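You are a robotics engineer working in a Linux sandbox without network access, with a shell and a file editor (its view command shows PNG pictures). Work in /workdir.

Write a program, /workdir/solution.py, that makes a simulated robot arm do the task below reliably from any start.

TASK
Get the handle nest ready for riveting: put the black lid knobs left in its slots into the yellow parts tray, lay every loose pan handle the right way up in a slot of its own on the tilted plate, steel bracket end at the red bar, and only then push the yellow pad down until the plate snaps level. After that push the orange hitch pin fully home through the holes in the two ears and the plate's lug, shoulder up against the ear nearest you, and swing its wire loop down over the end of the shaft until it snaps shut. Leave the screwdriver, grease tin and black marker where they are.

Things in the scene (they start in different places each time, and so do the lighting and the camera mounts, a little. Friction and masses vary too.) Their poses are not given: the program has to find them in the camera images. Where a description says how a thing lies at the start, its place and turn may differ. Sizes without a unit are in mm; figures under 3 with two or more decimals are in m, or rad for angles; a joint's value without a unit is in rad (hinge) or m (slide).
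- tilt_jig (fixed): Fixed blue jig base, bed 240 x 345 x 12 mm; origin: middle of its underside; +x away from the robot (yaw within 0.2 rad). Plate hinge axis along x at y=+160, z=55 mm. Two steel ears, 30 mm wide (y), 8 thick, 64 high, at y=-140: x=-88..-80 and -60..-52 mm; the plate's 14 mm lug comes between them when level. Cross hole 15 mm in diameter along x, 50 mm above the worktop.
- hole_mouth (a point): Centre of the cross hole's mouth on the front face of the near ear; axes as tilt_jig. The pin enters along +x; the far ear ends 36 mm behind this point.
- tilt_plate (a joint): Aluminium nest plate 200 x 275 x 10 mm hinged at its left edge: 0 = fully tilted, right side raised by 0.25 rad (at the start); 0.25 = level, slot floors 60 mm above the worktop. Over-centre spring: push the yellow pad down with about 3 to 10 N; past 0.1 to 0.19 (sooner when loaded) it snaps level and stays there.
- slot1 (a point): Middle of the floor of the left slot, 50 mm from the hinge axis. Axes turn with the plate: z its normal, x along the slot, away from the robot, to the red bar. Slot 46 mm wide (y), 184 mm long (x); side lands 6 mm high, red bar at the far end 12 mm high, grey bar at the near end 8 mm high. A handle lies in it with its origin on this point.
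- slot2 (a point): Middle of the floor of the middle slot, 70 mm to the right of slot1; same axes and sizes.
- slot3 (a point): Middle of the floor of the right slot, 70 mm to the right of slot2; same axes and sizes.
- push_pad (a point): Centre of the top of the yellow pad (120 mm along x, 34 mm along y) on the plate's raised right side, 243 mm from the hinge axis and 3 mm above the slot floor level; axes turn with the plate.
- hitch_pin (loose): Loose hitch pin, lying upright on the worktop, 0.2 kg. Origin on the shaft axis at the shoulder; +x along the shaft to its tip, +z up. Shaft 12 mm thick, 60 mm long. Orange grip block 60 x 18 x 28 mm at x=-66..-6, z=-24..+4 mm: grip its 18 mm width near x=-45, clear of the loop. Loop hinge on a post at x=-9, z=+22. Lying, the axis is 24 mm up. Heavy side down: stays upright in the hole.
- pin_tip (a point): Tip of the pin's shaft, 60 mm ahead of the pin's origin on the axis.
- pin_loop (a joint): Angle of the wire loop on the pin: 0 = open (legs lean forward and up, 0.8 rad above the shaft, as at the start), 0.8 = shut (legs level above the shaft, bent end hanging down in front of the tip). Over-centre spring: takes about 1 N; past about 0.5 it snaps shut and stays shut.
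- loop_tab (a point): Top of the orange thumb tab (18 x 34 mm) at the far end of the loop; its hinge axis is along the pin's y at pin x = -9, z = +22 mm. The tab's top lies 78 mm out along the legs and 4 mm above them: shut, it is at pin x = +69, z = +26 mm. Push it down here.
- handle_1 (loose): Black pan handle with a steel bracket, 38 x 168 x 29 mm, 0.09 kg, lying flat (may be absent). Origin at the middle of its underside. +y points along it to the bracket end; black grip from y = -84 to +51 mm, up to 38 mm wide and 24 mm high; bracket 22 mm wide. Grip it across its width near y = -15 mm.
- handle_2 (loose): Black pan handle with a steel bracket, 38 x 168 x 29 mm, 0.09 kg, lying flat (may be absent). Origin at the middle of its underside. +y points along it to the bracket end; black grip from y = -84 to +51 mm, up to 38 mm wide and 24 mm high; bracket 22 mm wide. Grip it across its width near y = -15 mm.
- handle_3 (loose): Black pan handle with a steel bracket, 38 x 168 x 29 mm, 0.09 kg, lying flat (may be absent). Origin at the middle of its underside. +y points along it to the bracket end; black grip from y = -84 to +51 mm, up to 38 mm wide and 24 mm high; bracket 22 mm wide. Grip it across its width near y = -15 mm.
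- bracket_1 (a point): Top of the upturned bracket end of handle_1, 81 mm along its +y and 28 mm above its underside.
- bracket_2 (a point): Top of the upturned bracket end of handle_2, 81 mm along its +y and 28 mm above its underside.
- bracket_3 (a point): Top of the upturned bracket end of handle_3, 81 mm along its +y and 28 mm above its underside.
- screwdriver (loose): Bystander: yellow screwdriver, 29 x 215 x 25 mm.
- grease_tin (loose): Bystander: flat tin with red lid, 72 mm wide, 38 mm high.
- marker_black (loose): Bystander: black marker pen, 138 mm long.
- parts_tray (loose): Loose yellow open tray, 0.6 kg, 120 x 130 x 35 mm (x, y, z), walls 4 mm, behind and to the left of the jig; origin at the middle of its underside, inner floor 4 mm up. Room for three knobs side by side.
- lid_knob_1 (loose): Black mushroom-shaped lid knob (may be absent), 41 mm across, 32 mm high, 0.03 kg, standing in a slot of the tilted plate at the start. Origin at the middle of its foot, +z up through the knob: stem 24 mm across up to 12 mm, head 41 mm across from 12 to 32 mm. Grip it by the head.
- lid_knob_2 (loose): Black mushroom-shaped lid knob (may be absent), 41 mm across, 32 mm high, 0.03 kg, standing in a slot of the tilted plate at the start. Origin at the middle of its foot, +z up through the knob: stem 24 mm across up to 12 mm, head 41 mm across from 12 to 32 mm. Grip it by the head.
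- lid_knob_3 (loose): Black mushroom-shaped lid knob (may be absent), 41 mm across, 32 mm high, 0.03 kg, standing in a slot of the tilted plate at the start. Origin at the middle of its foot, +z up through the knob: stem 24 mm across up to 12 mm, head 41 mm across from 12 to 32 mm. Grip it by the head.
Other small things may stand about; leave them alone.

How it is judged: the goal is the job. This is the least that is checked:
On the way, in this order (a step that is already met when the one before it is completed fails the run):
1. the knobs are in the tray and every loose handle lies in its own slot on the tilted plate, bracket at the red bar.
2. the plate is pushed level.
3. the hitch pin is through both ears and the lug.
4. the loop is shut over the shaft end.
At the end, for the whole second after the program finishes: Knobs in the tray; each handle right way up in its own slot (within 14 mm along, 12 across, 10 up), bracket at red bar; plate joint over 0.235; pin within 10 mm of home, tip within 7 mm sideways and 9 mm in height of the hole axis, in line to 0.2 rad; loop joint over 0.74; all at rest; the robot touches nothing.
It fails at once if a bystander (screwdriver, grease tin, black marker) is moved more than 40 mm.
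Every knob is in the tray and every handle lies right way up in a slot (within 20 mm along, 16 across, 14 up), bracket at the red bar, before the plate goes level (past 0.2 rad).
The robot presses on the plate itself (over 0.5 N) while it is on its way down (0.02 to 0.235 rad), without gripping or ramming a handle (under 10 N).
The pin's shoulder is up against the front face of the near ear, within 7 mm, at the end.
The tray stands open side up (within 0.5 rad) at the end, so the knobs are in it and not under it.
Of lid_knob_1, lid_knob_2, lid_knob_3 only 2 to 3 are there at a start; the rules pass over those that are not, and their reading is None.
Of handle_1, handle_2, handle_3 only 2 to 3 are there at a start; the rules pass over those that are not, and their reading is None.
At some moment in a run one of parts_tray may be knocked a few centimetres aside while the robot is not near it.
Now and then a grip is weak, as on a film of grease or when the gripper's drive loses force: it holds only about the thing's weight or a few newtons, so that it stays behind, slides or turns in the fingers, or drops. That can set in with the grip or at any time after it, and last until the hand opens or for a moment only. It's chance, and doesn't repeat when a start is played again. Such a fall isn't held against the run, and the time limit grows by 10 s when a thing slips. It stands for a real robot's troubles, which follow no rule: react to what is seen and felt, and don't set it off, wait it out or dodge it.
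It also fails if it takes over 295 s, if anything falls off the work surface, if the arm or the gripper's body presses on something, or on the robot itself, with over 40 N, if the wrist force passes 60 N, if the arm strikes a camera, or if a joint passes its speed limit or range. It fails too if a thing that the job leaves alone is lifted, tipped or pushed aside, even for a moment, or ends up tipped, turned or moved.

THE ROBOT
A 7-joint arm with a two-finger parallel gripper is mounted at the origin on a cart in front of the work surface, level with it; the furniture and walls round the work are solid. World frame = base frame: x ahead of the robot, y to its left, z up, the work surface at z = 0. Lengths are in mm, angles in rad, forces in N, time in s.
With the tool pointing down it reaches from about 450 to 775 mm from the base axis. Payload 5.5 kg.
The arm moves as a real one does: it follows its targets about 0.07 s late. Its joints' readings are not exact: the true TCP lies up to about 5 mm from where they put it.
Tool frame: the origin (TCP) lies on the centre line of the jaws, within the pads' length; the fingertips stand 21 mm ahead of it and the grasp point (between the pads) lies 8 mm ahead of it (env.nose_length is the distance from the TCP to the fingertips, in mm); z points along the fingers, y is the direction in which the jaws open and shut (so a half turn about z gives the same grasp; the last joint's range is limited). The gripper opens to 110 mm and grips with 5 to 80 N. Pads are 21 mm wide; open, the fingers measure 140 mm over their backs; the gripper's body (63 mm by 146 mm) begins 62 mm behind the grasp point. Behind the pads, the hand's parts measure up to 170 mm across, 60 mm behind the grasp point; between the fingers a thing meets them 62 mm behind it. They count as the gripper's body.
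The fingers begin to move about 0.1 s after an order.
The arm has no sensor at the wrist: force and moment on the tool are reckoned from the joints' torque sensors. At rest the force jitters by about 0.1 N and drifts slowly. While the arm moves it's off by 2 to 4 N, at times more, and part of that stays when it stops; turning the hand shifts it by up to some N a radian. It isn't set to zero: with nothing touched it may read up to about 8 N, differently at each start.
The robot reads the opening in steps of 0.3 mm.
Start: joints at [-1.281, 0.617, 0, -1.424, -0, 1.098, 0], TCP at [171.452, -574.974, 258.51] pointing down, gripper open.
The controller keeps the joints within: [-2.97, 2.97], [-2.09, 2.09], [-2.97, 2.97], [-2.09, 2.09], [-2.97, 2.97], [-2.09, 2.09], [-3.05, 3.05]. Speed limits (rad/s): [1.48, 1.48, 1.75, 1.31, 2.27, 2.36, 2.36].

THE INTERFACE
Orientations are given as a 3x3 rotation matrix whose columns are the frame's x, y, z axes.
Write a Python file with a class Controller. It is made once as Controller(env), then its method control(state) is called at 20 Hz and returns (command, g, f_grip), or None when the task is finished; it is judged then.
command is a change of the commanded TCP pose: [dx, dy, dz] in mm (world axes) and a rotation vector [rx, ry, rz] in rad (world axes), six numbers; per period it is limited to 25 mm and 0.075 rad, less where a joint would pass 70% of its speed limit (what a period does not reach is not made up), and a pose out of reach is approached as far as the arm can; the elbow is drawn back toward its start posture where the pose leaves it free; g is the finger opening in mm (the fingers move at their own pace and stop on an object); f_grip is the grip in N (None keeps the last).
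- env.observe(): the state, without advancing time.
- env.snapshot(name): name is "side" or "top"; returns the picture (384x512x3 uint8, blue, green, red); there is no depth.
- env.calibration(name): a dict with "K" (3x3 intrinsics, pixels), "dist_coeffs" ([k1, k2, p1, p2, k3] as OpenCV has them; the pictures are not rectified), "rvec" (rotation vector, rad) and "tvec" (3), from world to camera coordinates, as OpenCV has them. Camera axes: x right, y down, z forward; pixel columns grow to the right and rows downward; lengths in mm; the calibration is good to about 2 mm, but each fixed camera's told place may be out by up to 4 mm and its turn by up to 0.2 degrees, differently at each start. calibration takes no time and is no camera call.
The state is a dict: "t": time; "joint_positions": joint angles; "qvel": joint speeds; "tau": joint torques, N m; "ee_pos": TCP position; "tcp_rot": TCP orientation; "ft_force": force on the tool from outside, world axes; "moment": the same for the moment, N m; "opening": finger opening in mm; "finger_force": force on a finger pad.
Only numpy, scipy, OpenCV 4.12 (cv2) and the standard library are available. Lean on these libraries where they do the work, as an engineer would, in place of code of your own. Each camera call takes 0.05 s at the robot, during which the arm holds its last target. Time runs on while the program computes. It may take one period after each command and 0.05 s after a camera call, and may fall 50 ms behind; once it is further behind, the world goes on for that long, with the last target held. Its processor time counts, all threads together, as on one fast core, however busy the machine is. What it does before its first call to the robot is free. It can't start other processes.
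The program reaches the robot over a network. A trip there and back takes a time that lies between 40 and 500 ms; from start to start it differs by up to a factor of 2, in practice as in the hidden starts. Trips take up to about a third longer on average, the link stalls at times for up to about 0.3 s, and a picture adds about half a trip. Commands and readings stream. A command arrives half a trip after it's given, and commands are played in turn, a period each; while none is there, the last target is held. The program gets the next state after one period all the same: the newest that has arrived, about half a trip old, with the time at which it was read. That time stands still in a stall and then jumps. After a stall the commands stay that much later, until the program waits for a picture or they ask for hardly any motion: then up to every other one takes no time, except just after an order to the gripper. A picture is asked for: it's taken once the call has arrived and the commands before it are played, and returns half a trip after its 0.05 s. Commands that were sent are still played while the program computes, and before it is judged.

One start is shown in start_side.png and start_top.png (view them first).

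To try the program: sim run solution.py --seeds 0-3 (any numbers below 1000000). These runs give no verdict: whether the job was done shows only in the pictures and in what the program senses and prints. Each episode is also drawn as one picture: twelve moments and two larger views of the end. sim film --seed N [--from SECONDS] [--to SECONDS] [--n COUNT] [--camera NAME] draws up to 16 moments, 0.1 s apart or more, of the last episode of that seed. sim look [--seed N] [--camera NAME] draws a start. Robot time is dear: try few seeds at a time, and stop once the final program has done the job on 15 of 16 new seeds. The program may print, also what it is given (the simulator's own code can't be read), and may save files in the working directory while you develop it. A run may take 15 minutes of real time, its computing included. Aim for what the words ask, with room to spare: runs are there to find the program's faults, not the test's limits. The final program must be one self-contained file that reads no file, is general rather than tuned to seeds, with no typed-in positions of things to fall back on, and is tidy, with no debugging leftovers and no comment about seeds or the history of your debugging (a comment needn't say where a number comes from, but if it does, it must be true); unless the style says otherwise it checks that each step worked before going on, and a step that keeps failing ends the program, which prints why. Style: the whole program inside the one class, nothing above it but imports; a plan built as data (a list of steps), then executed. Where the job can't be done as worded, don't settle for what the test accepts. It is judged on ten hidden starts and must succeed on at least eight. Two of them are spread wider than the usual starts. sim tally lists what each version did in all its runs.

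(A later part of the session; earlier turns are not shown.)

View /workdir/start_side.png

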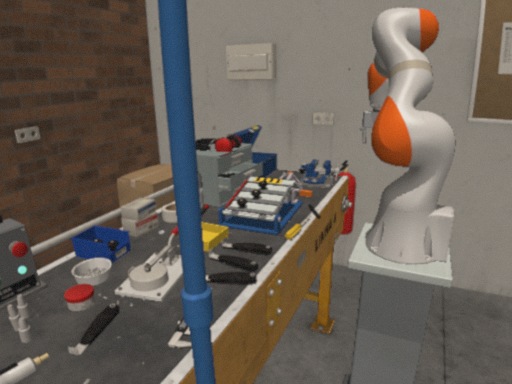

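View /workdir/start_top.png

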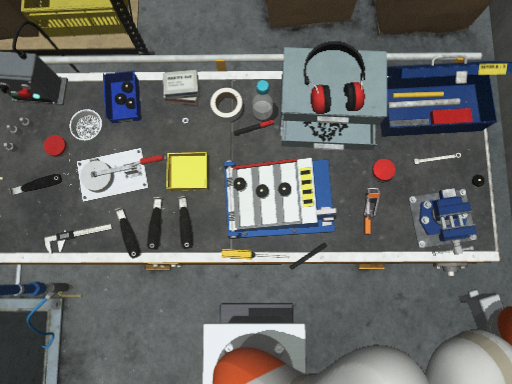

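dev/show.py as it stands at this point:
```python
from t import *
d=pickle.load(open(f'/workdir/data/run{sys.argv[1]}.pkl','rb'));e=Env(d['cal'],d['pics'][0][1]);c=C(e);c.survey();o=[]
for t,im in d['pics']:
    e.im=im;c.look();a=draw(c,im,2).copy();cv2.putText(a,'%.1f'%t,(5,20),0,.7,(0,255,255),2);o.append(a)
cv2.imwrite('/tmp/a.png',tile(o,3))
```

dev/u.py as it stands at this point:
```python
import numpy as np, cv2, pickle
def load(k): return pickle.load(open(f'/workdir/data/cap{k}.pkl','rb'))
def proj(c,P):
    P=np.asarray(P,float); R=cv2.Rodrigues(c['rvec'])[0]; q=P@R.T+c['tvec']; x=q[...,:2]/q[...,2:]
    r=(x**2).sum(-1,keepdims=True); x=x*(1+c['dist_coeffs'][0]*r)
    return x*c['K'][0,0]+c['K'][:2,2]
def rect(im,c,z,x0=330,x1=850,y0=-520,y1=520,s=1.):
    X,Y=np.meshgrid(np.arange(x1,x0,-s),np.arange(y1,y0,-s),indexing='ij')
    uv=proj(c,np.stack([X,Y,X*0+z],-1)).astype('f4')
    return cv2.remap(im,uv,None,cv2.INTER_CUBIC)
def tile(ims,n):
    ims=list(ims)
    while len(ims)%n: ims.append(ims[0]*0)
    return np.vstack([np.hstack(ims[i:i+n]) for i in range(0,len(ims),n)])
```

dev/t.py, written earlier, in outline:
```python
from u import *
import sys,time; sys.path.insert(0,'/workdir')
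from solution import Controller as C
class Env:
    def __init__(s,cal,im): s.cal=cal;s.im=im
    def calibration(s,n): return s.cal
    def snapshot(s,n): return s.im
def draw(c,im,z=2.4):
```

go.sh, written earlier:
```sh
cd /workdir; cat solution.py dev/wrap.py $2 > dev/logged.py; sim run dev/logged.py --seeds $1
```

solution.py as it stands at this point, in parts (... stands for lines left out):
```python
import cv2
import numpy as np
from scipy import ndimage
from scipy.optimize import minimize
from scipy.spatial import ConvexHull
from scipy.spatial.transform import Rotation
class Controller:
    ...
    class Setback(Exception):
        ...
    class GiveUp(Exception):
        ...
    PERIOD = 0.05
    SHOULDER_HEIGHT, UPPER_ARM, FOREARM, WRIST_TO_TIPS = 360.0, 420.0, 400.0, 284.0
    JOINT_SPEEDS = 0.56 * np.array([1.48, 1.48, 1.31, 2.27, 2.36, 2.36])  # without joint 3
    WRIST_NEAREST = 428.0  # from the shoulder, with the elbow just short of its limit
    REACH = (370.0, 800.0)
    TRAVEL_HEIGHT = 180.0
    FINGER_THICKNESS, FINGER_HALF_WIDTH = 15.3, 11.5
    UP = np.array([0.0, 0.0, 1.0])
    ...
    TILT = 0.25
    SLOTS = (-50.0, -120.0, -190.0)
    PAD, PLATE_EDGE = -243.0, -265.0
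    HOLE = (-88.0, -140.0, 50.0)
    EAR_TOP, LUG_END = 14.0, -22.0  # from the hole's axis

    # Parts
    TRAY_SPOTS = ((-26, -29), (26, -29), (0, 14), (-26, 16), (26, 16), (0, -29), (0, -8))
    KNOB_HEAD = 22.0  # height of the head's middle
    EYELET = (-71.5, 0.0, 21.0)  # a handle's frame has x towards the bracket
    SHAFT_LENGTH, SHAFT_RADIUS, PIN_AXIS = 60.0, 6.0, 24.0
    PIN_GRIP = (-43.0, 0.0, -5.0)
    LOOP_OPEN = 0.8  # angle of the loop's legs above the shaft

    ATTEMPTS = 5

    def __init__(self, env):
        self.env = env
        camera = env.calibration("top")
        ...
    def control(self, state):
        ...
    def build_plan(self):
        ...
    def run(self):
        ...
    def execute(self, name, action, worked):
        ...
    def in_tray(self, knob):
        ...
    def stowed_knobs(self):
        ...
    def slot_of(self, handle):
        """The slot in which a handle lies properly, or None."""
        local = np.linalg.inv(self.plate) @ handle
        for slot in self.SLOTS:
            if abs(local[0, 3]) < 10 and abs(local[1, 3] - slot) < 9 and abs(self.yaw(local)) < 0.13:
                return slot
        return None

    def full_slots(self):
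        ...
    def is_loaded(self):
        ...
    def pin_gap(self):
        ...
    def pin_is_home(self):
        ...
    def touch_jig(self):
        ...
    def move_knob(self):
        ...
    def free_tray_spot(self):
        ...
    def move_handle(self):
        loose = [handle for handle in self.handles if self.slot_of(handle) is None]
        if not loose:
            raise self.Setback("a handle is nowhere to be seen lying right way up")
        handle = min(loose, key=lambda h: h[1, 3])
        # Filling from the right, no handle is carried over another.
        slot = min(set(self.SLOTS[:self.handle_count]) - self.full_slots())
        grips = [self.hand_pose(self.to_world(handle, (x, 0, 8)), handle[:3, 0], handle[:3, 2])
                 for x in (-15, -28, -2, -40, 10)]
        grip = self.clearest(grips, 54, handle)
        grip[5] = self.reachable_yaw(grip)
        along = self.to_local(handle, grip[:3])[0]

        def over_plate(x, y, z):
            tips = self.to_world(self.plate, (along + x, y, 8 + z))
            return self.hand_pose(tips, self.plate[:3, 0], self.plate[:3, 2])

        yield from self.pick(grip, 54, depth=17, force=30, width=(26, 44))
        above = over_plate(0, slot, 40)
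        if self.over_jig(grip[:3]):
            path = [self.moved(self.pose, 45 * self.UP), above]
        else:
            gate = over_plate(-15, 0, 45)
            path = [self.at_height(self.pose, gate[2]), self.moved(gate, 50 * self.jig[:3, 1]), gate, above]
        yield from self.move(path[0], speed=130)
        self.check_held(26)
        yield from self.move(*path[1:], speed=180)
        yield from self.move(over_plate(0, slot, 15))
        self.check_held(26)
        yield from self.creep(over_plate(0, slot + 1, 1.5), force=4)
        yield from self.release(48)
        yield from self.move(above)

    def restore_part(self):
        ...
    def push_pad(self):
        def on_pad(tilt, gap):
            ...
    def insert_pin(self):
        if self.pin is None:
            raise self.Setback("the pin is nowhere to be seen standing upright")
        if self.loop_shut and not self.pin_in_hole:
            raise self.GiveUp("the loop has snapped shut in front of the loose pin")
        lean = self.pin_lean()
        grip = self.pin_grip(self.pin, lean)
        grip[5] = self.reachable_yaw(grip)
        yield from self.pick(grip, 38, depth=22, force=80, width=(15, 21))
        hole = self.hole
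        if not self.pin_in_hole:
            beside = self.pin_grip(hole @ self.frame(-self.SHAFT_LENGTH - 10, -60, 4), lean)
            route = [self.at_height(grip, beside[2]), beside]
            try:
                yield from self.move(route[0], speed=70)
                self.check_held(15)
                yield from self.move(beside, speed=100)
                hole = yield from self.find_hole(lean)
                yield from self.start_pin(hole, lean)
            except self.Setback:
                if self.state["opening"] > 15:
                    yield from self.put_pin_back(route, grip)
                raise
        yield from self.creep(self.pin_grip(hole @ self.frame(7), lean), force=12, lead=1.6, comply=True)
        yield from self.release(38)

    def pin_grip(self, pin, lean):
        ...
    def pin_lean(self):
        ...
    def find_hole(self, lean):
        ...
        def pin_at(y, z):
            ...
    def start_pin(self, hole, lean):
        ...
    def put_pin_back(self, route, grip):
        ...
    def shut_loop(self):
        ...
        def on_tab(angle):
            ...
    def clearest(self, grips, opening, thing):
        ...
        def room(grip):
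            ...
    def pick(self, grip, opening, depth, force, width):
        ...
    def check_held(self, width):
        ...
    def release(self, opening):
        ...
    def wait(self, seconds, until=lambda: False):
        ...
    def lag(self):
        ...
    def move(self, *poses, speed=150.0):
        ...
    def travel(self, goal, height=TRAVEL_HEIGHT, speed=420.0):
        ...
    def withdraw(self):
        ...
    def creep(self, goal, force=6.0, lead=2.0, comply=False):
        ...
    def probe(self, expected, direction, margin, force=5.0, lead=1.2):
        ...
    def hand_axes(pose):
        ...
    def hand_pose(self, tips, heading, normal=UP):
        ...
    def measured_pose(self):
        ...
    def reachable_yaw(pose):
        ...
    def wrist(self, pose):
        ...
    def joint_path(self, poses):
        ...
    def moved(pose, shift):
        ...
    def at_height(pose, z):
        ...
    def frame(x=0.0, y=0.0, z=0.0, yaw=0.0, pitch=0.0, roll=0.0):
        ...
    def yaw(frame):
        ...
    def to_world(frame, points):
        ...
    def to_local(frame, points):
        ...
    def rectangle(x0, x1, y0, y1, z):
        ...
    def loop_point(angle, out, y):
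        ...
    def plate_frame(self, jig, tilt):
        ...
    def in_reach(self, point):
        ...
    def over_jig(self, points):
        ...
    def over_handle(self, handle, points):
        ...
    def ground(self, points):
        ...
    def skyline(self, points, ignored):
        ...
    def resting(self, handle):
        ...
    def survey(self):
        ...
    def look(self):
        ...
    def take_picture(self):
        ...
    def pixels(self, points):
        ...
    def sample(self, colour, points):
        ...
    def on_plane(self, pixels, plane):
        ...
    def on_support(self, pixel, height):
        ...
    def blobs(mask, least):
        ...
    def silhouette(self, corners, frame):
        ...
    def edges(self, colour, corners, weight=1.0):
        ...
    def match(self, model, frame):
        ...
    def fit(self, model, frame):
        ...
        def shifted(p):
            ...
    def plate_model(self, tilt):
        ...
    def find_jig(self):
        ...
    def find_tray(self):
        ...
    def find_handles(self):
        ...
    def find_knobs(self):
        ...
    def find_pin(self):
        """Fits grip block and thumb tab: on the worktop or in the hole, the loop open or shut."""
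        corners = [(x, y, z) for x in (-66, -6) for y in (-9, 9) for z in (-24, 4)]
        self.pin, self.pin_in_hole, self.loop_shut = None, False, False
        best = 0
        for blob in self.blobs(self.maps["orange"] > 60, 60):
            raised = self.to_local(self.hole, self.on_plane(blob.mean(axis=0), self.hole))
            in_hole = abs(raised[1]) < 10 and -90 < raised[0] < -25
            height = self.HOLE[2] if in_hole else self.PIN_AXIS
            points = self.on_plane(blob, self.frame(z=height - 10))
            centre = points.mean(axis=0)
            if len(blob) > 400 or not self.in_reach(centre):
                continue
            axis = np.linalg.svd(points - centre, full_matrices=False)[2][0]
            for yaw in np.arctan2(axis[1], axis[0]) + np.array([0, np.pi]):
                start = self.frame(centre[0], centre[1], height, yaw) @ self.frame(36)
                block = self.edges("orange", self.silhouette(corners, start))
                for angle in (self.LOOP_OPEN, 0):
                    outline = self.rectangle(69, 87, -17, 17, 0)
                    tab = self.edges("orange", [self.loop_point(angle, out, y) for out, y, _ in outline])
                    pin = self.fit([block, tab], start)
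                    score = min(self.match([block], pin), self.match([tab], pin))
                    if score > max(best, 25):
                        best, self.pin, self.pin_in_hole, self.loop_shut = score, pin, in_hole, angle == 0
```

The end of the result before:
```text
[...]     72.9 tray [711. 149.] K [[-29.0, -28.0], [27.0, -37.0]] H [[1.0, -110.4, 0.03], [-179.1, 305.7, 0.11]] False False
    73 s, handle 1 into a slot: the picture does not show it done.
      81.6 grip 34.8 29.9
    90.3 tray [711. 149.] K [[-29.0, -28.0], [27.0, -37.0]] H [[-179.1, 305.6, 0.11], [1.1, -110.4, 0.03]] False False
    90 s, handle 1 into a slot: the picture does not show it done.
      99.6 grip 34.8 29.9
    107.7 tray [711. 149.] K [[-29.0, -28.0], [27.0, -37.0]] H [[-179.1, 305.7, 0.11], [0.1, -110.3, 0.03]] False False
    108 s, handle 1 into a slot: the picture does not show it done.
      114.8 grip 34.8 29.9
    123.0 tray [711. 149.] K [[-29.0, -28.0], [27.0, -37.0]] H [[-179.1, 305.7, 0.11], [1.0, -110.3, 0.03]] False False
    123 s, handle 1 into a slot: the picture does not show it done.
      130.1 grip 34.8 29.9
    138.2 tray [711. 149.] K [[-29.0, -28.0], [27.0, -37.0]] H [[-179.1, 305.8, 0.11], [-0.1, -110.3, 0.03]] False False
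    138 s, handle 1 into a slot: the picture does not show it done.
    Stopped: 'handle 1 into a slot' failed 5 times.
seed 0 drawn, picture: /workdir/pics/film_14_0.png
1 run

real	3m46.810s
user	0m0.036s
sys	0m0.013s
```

```bash
cd /workdir/dev; python3 show.py 38323; python3 -c "
from u import *
d=pickle.load(open('../data/run38323.pkl','rb'));im=d['pics'][-1][1]
cv2.imwrite('/tmp/b.png',cv2.resize(im[120:250,160:350],None,fx=8,fy=8,interpolation=cv2.INTER_CUBIC))"
```

View /tmp/a.png

View /tmp/b.png

```text
Found 2 knobs and 2 handles.
```

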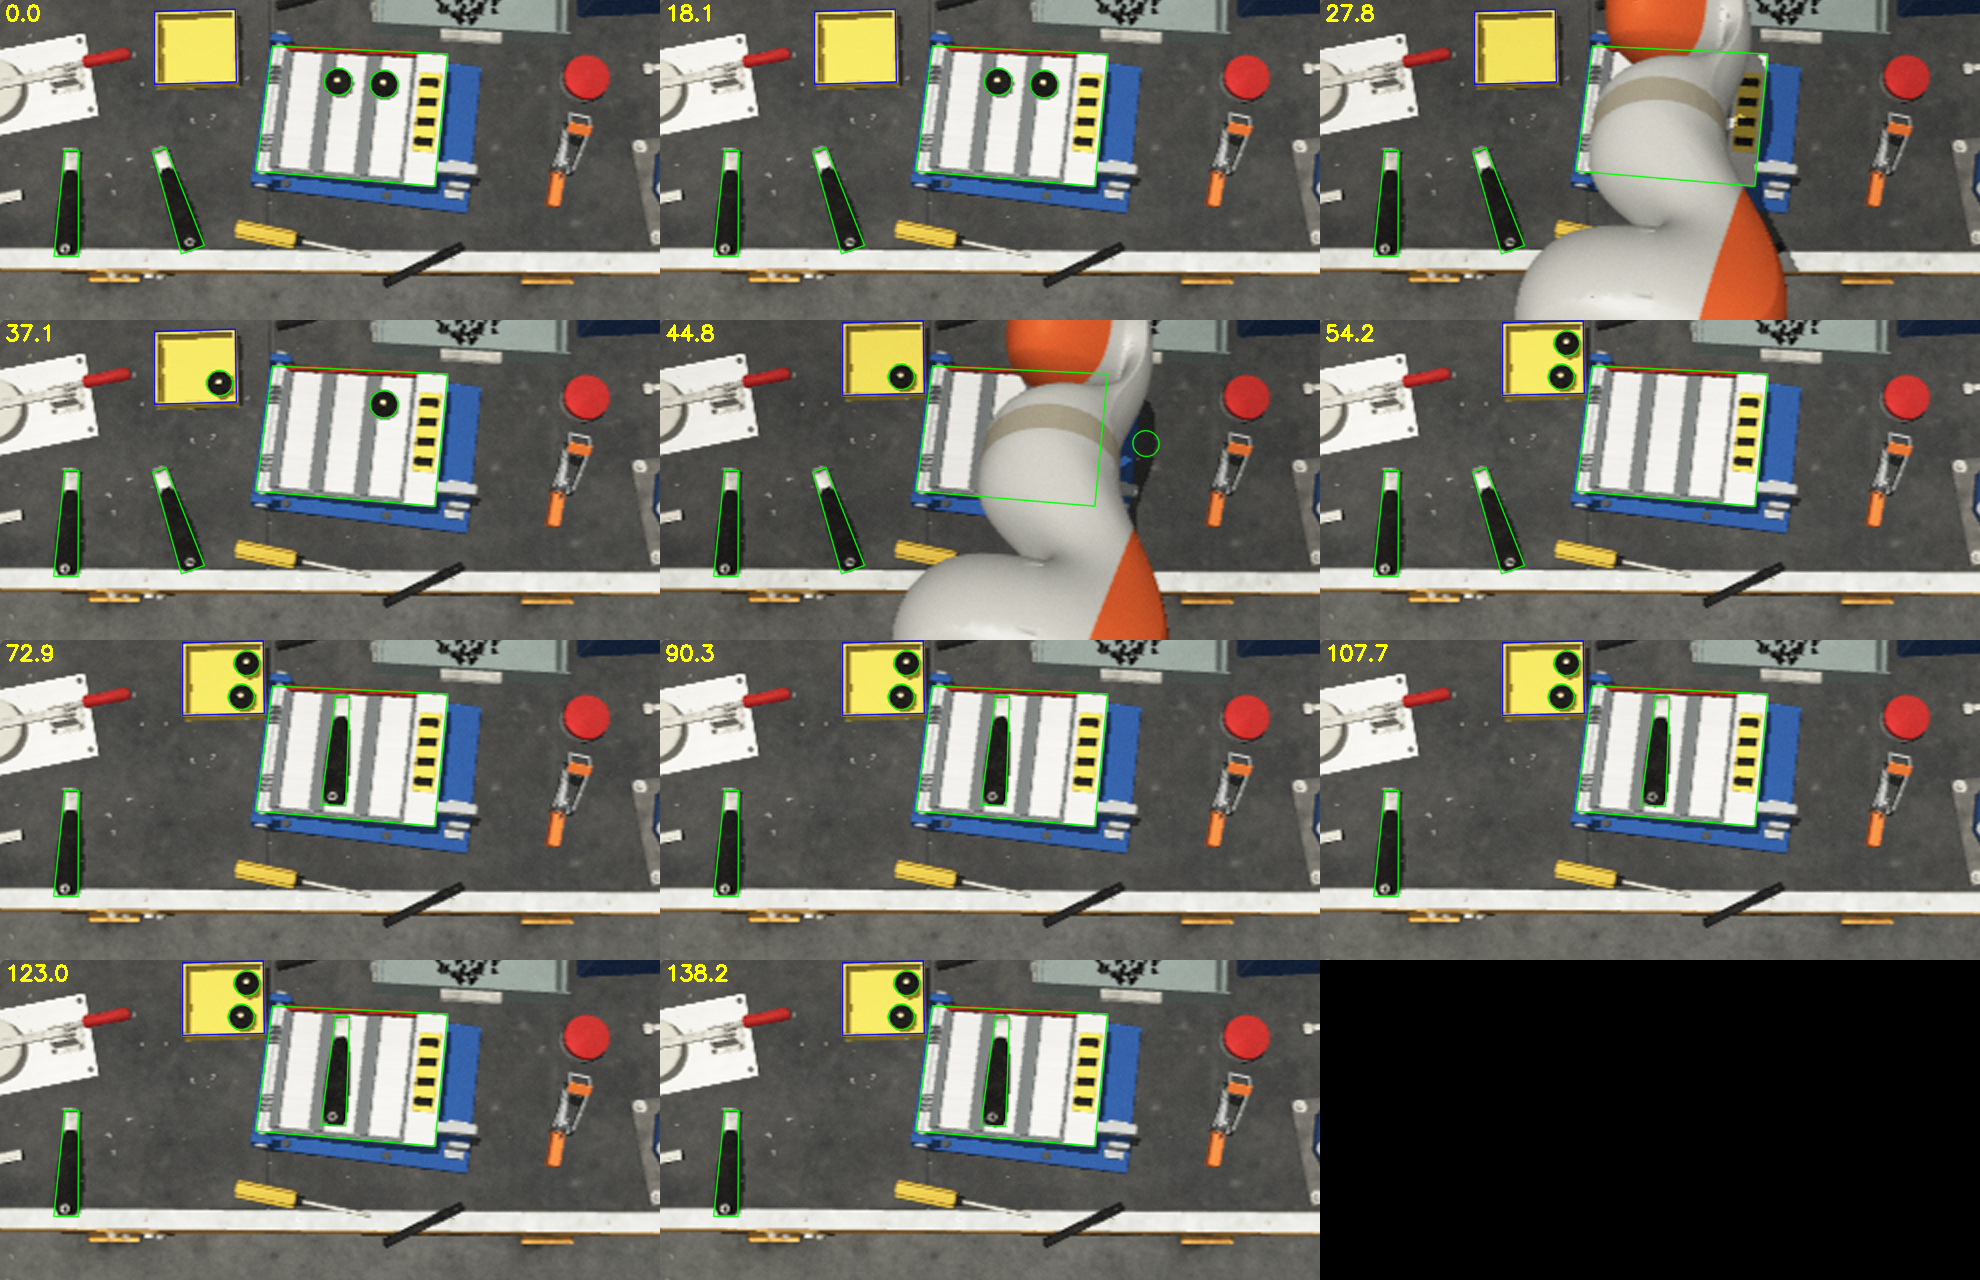

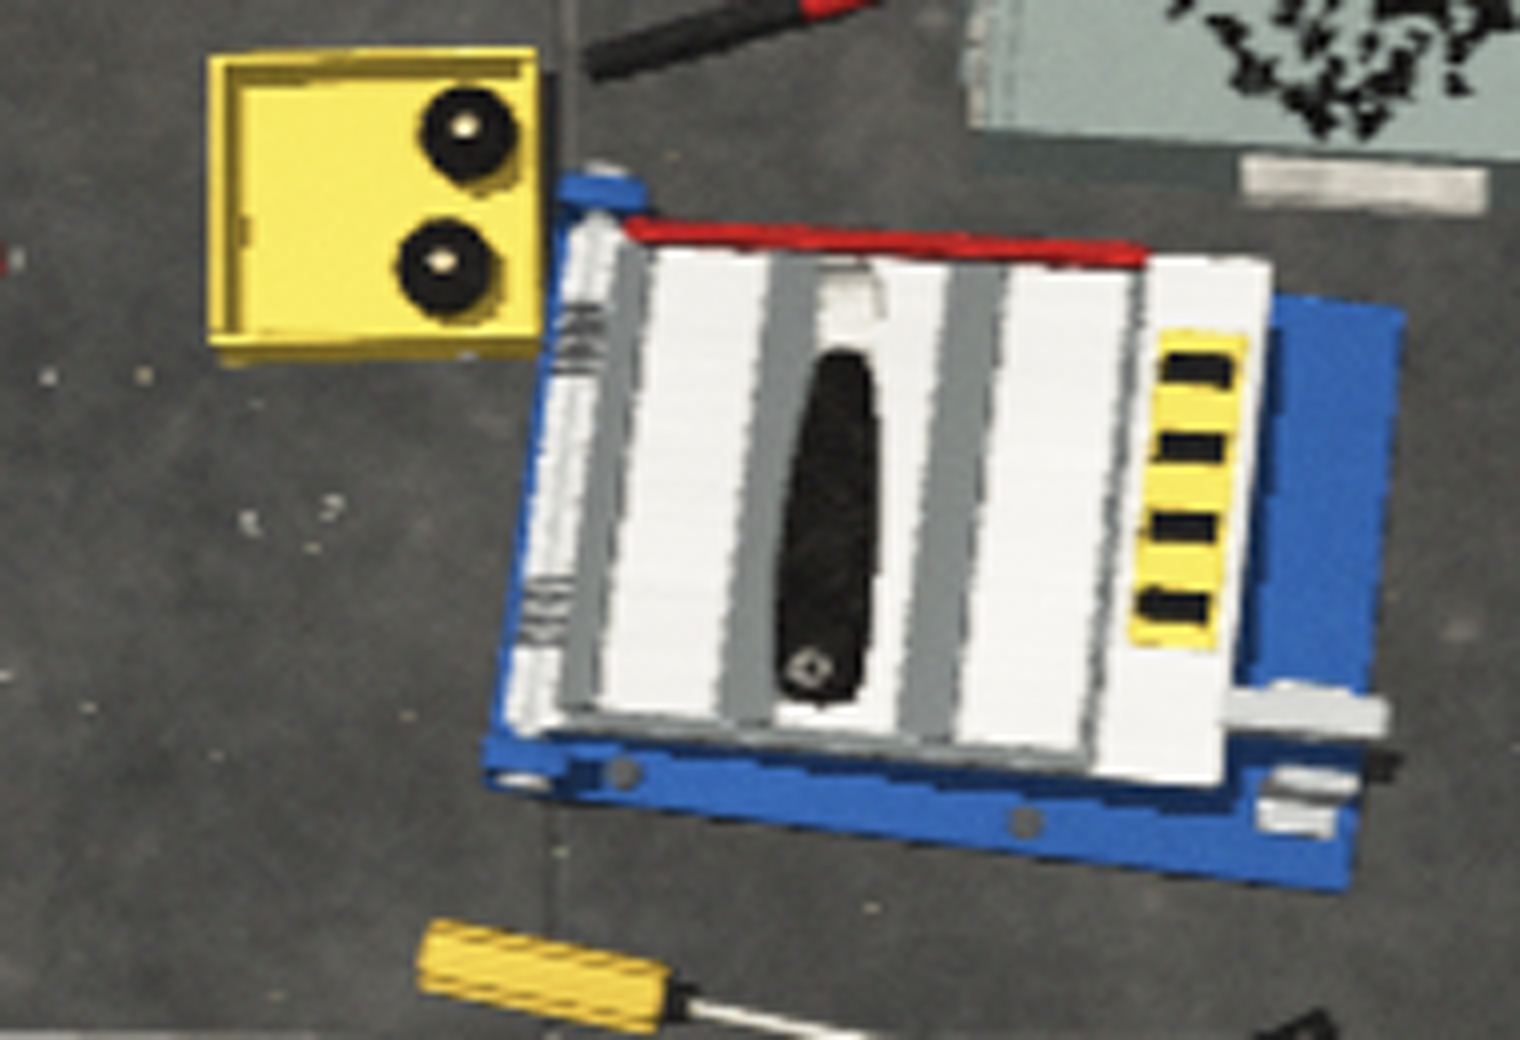

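```bash
cd /workdir; sed -i 's/abs(local\[1, 3\] - slot) < 9 /abs(local[1, 3] - slot) < 11.5 /; s/over_plate(0, slot + 1, 1.5)/over_plate(0, slot - 3, 0.5)/' solution.py; time bash dev/go.sh 0-1
```

```text
seed 0: ran (194.13 s, 1.7 s of it while the program computed)
  peaks (forces smoothed over 0.04 s; joint_speed as a share of its limit): {'wrist_N': 17.03, 'joint_speed': 0.56}
  printed:
    id 38323
    Found 2 knobs and 2 handles.
      2.6+3.2 creep [ 572. -190.  107.] [ -1.94 -16.89   0.02] F [-0.54 -7.46 -0.64]
      probe -3.00
      8.1+2.8 creep [482. -27.  79.] [-18.6    2.13  -0.03] F [-7.75 -0.06  7.65]
      probe -4.72
      12.7+2.4 creep [473.   0.  84.] [ 0.02 -0.01  7.23] F [-3.46 -1.57 11.56]
      probe 0.77
    18.2 tray [697. 193.] K [[-82.0, -224.0], [-92.0, -291.0]] H [[-153.6, 143.9, 0.45], [-179.2, 305.7, 0.11]] False False
      26.9 grip 38.2 20.0
    37.3 tray [697. 193.] K [[-25.0, -38.0], [-92.0, -291.0]] H [[-153.5, 143.9, 0.45], [-179.1, 305.7, 0.11]] False False
      44.2 grip 38.2 20.0
    54.6 tray [711. 149.] K [[28.0, -38.0], [-28.0, -29.0]] H [[-153.6, 143.8, 0.45], [-179.1, 305.7, 0.11]] False False
      62.4 grip 35.1 30.0
    73.7 tray [711. 149.] K [[-28.0, -29.0], [27.0, -38.0]] H [[1.1, -110.4, 0.03], [-179.2, 305.7, 0.11]] False False
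      84.4 grip 35.1 30.0
    96.7 tray [711. 149.] K [[-28.0, -29.0], [27.0, -38.0]] H [[1.0, -110.4, 0.03], [1.8, -40.0, 0.03]] False False
      99.2+3.9 creep [ 564. -173.   68.] None F [-1.86 -0.31  6.66]
    105.4 tray [711. 149.] K [[-28.0, -29.0], [27.0, -38.0]] H [[0.4, -110.6, 0.03], [1.6, -40.6, 0.03]] True (array([  59.56, -161.12,  -26.  ]), False)
      114.9 grip 17.7 80.0
      119.5+2.4 creep [ 388. -232.   34.] [-0.76 -5.99 -0.02] F [-0.42 -4.25 -0.24]
      probe -0.03
      124.3+2.9 creep [ 390. -210.   47.] [-0.03  0.01  4.33] F [-0.77 -0.13  4.99]
      probe 0.67
      129.0+8.7 creep [ 408. -212.   31.] None F [-2.73  0.23  2.65]
      137.7+5.0 creep [ 433. -215.   31.] [-3.46  0.48 -0.17] F [-14.93   2.63   4.7 ]
    145.3 tray [711. 149.] K [[28.0, -38.0], [-28.0, -29.0]] H [[0.4, -110.6, 0.03], [1.6, -40.6, 0.03]] True (array([-6.46,  1.34,  0.  ]), False)
    145 s, push the pin home: the picture does not show it done.
      152.6 grip 17.7 79.0
      152.6+0.9 creep [ 433. -215.   32.] [-11.79   1.91  -0.12] F [-13.86   0.34   4.56]
    156.3 tray [711. 149.] K [[-28.0, -29.0], [27.0, -38.0]] H [[0.4, -110.6, 0.04], [1.6, -40.6, 0.03]] True (array([-5.33,  1.38,  0.  ]), False)
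    156 s, push the pin home: the picture does not show it done.
      158.8+5.3 creep [ 421. -213.   32.] None F [ 1.56 -2.65  1.94]
      164.9 grip 17.7 79.3
      164.9+0.7 creep [ 433. -215.   32.] [-11.8    2.06  -0.14] F [-14.09   1.17   5.48]
    168.2 tray [711. 149.] K [[-28.0, -29.0], [27.0, -38.0]] H [[0.4, -110.7, 0.04], [1.6, -40.7, 0.03]] True (array([-5.32,  1.44,  0.  ]), False)
    168 s, push the pin home: the picture does not show it done.
      177.6 grip 17.7 79.6
      177.6+0.6 creep [ 433. -215.   32.] [-11.73   2.87  -0.13] F [-12.69   2.05   5.12]
    180.9 tray [711. 149.] K [[-28.0, -29.0], [27.0, -38.0]] H [[0.4, -110.6, 0.04], [1.5, -40.6, 0.03]] True (array([-5.1 ,  1.39,  0.  ]), False)
    181 s, push the pin home: the picture does not show it done.
      188.9 grip 17.7 79.9
      188.9+0.7 creep [ 433. -215.   32.] [-11.43   3.26  -0.13] F [-12.88   3.04   5.44]
    192.1 tray [711. 149.] K [[28.0, -38.0], [-28.0, -29.0]] H [[0.4, -110.7, 0.04], [1.6, -40.7, 0.03]] True (array([-5.07,  1.07,  0.  ]), False)
    192 s, push the pin home: the picture does not show it done.
    Stopped: 'push the pin home' failed 5 times.
seed 1: ran (174.78 s, 1.62 s of it while the program computed)
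  peaks (forces smoothed over 0.04 s; joint_speed as a share of its limit): {'wrist_N': 18.41, 'joint_speed': 0.56}
  printed:
    id 7569
    Found 2 knobs and 2 handles.
      2.5+1.6 creep [ 569. -179.  107.] [  2.52 -21.75   0.04] F [ 1.08 -8.13 -1.72]
      probe -7.89
      6.6+3.3 creep [445. -40.  79.] [-13.86  -1.6   -0.04] F [-7.99 -2.04  9.44]
      probe 0.04
      11.6+2.1 creep [435. -20.  84.] [ 0.03 -0.02  7.31] F [-3.   -0.79 12.61]
      probe 0.69
    16.6 tray [650. 211.] K [[-108.0, -164.0], [-141.0, -304.0]] H [[-63.6, 286.0, 0.03], [-49.2, 193.4, 0.45]] False False
      23.1 grip 37.1 20.0
    32.1 tray [650. 211.] K [[-140.0, -304.0], [-25.0, -29.0]] H [[-63.5, 286.0, 0.03], [-49.5, 193.3, 0.45]] False False
      38.0 grip 38.2 20.0
    47.8 tray [626. 178.] K [[28.0, -29.0], [-23.0, -21.0]] H [[-63.5, 286.1, 0.03], [-49.2, 193.3, 0.45]] False False
      56.4 grip 35.1 30.0
    67.6 tray [626. 178.] K [[28.0, -29.0], [-23.0, -21.0]] H [[-63.5, 286.1, 0.03], [1.7, -110.8, 0.02]] False False
      75.5 grip 35.1 29.9
    85.9 tray [626. 178.] K [[28.0, -29.0], [-23.0, -22.0]] H [[1.7, -110.8, 0.02], [3.3, -41.3, 0.02]] False False
      88.3+3.0 creep [ 557. -163.   68.] None F [-2.64 -3.18  6.41]
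    93.5 tray [626. 178.] K [[-22.0, -22.0], [28.0, -29.0]] H [[2.5, -41.2, 0.03], [2.0, -111.3, 0.03]] True (array([  29.77, -181.93,  -26.  ]), False)
      100.1 grip 17.7 79.9
      104.3+2.4 creep [ 400. -261.   34.] [ 0.54 -5.29 -0.02] F [-0.86 -4.43 -1.19]
      probe 0.69
      109.0+2.6 creep [ 398. -239.   47.] [-0.05  0.01  4.47] F [ 0.06 -1.01  4.22]
      probe 0.53
      120.9+4.0 creep [ 440. -234.   31.] [-2.87 -0.21 -0.2 ] F [-13.47  -2.38   6.53]
    127.6 tray [626. 178.] K [[28.0, -29.0], [-23.0, -22.0]] H [[2.5, -41.1, 0.03], [2.0, -111.3, 0.03]] True (array([-6.82,  1.58, -0.  ]), False)
    128 s, push the pin home: the picture does not show it done.
      136.1 grip 17.7 79.3
      136.1+0.9 creep [ 441. -234.   32.] [-12.35  -0.46  -0.14] F [-14.66  -1.34   5.  ]
    139.8 tray [626. 178.] K [[28.0, -29.0], [-23.0, -22.0]] H [[2.6, -41.1, 0.03], [1.9, -111.3, 0.03]] True (array([-5.5 ,  1.37, -0.  ]), False)
    140 s, push the pin home: the picture does not show it done.
      146.5 grip 17.7 79.6
      146.5+0.5 creep [ 441. -234.   32.] [-12.17  -0.47  -0.16] F [-14.23  -1.44   6.61]
    149.7 tray [626. 178.] K [[28.0, -29.0], [-23.0, -21.0]] H [[3.0, -41.1, 0.03], [2.0, -111.3, 0.03]] True (array([-5.48,  1.46, -0.  ]), False)
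    150 s, push the pin home: the picture does not show it done.
      158.6 grip 17.7 79.7
      158.6+0.8 creep [ 441. -234.   32.] [-12.14   0.07  -0.2 ] F [-16.56  -0.92   7.23]
    162.0 tray [626. 178.] K [[28.0, -29.0], [-23.0, -22.0]] H [[2.5, -41.1, 0.03], [2.0, -111.3, 0.03]] True (array([-5.43,  1.37, -0.  ]), False)
    162 s, push the pin home: the picture does not show it done.
      169.5 grip 17.7 79.8
      169.5+0.6 creep [ 441. -234.   32.] [-12.16   0.04  -0.16] F [-13.8   -1.87   6.26]
    172.9 tray [626. 178.] K [[-22.0, -21.0], [28.0, -29.0]] H [[2.4, -41.1, 0.03], [2.0, -111.3, 0.03]] True (array([-5.36,  1.03, -0.  ]), False)
    173 s, push the pin home: the picture does not show it done.
    Stopped: 'push the pin home' failed 5 times.
seed 0 drawn, picture: /workdir/pics/film_16_0.png
seed 1 drawn, picture: /workdir/pics/film_16_1.png
2 run

real	6m53.752s
user	0m0.043s
sys	0m0.031s
```

```bash
cd /workdir/dev; cat > pin.py <<'E'
from t import *
o=[]
for i in sys.argv[2:]:
  d=pickle.load(open(f'/workdir/data/run{i}.pkl','rb'));e=Env(d['cal'],d['pics'][0][1]);c=C(e);c.survey()
  for k in eval(sys.argv[1]):
    t,im=d['pics'][k];e.im=im;c.look()
    X,Y=np.meshgrid(np.arange(110,-90,-1/4),np.arange(50,-50,-1/4),indexing='ij')
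    f=c.hole if c.pin_in_hole or c.pin is None else c.pin
    a=cv2.remap(im,proj(d['cal'],c.to_world(f,np.stack([X,Y,X*0+4],-1))).astype('f4'),None,cv2.INTER_CUBIC);a[::40,::5]=(0,255,0);a[440,::2]=(0,0,255);a[::5,200]=(0,255,0);o.append(a)
cv2.imwrite('/tmp/a.png',tile(o,4))
E
python3 pin.py '(-6,-1)' 38323 7569
```

View /tmp/a.png

```text
Found 2 knobs and 2 handles.
Found 2 knobs and 2 handles.
```

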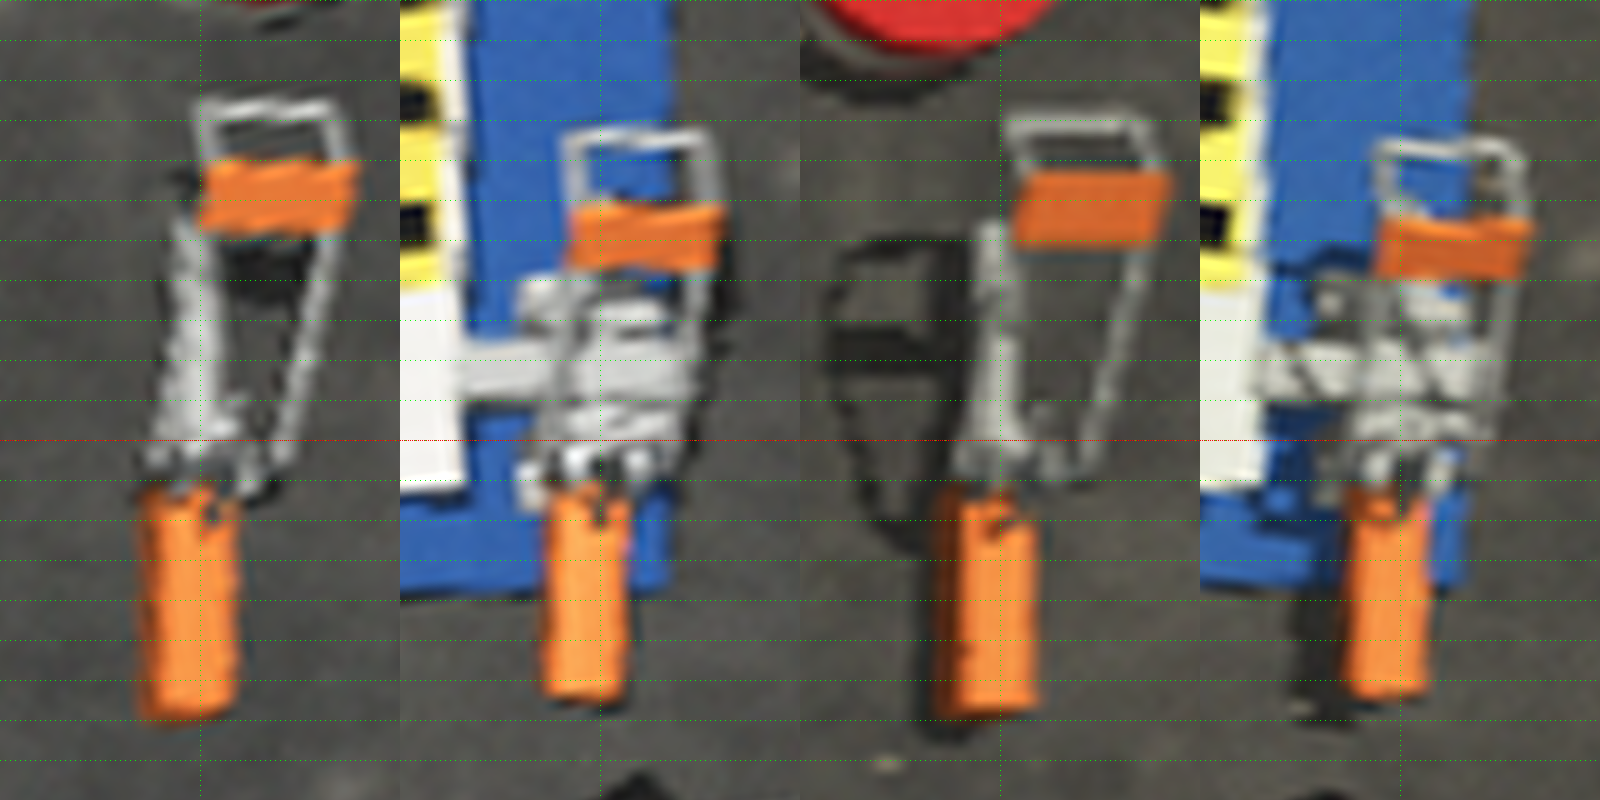

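```bash
cd /workdir; python3 - <<'E'
s=open('solution.py').read()
s=s.replace('''        corners = [(x, y, z) for x in (-66, -6) for y in (-9, 9) for z in (-24, 4)]
''','''        corners = [(x, y, z) for x in (-66, -12) for y in (-9, 9) for z in (-24, 4)]  # up to the post
''')
s=s.replace('''start = self.frame(centre[0], centre[1], height, yaw) @ self.frame(36)''','''start = self.frame(centre[0], centre[1], height, yaw, -self.PIN_SAG * in_hole) @ self.frame(39)''')
s=s.replace('height = self.HOLE[2] if in_hole','height = self.HOLE[2] - 4.5 if in_hole')
s=s.replace('''    LOOP_OPEN =''','''    PIN_SAG = 0.08  # the heavy grip hangs down by the hole's play
    LOOP_OPEN =''')
s=s.replace('''        hole = self.hole
        if not self.pin_in_hole:
''','''        if self.pin_in_hole:
            beyond_home = self.moved(self.pose, (self.pin_gap() + 7) * self.hole[:3, 0])
        else:
''')
s=s.replace('''        yield from self.creep(self.pin_grip(hole @ self.frame(7), lean), force=12''','''            beyond_home = self.pin_grip(hole @ self.frame(7), lean)
        yield from self.creep(beyond_home, force=12''')
open('solution.py','w').write(s)
E
cd dev; cat > q.py <<'E'
from t import *
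for i in sys.argv[1:]:
  d=pickle.load(open(f'/workdir/data/run{i}.pkl','rb'));e=Env(d['cal'],d['pics'][0][1]);c=C(e);c.survey()
  for t,im in d['pics'][-7:-3]:
    e.im=im;c.look()
    if c.pin is not None: print(t,c.to_local(c.hole,c.pin[:3,3]),c.yaw(c.pin)-c.yaw(c.hole))
    for h in c.handles:
        s=c.slot_of(h);y=np.arange(-20,36,.2);o=[]
        for x in(-55,-30,0,30):
            v=c.sample('value',c.to_world(c.plate,np.c_[y*0+x,y+s,y*0+12]));m=y[v<np.where(y>8,80,125)];o+=[(m.min()+m.max())/2,np.ptp(m)]
        v=c.sample('value',c.to_world(c.plate,np.c_[y*0-70.5,y+s,y*0+21]));w=np.clip(v-50,0,None)*(abs(y-9)<9)
        print(' ',c.level,np.array(o),(w@y/w.sum()).round(1))
E
python3 q.py 38323 7569
```

```text
Found 2 knobs and 2 handles.
  False [ 6.7 37.4  7.9 39.   8.8 35.2  9.2 28. ] 7.5
  False [ 6.3 39.   8.5 38.6  9.8 34.   9.1 29.8] 8.7
105.3667 [  59.56 -160.88  -26.  ] -0.08600906607297022
  True [ 6.  38.4  7.3 37.   9.  34.   9.5 27.8] 7.6
  True [ 6.  37.6  6.9 39.4  8.1 34.6  8.6 28.4] 7.5
145.2917 [ 0.14  1.07 -1.35] 0.02271168687407274
  True [ 5.9 38.2  7.4 37.2  9.1 34.2  9.5 27.8] 7.7
  True [ 6.  37.6  7.  39.2  8.  34.4  8.6 28.4] 7.5
156.2583 [ 1.19  1.02 -1.41] 0.01982842294717102
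  True [ 5.9 38.2  7.4 36.8  9.  34.   9.4 28. ] 7.6
  True [ 6.  37.6  7.  39.2  8.  34.4  8.7 28.6] 7.5
Found 2 knobs and 2 handles.
  False [ 7.2 39.6  8.8 40.4  9.8 37.6  9.5 30.6] 8.1
  False [ 6.9 39.   8.4 41.2  8.  36.   8.5 29.4] 6.8
93.5333 [  29.79 -181.94  -26.  ] -0.1335996465089498
  True [ 6.8 37.2  7.  36.8  8.5 35.8  9.5 28.2] 8.4
  True [ 6.6 36.8  7.1 36.6  8.8 34.4  9.1 27.8] 8.7
127.5917 [ 0.03  1.24 -1.36] 0.024355522883863626
  True [ 6.8 37.2  7.  36.8  8.4 35.6  9.5 28.2] 8.4
  True [ 6.6 36.8  7.  36.4  8.8 34.4  9.1 27.8] 8.5
139.7833 [ 1.27  1.11 -1.34] 0.021741889831664155
  True [ 6.8 37.2  7.  36.8  8.4 35.6  9.5 28.2] 8.4
  True [ 6.6 36.8  7.1 36.6  8.8 34.4  9.1 27.8] 8.5
```

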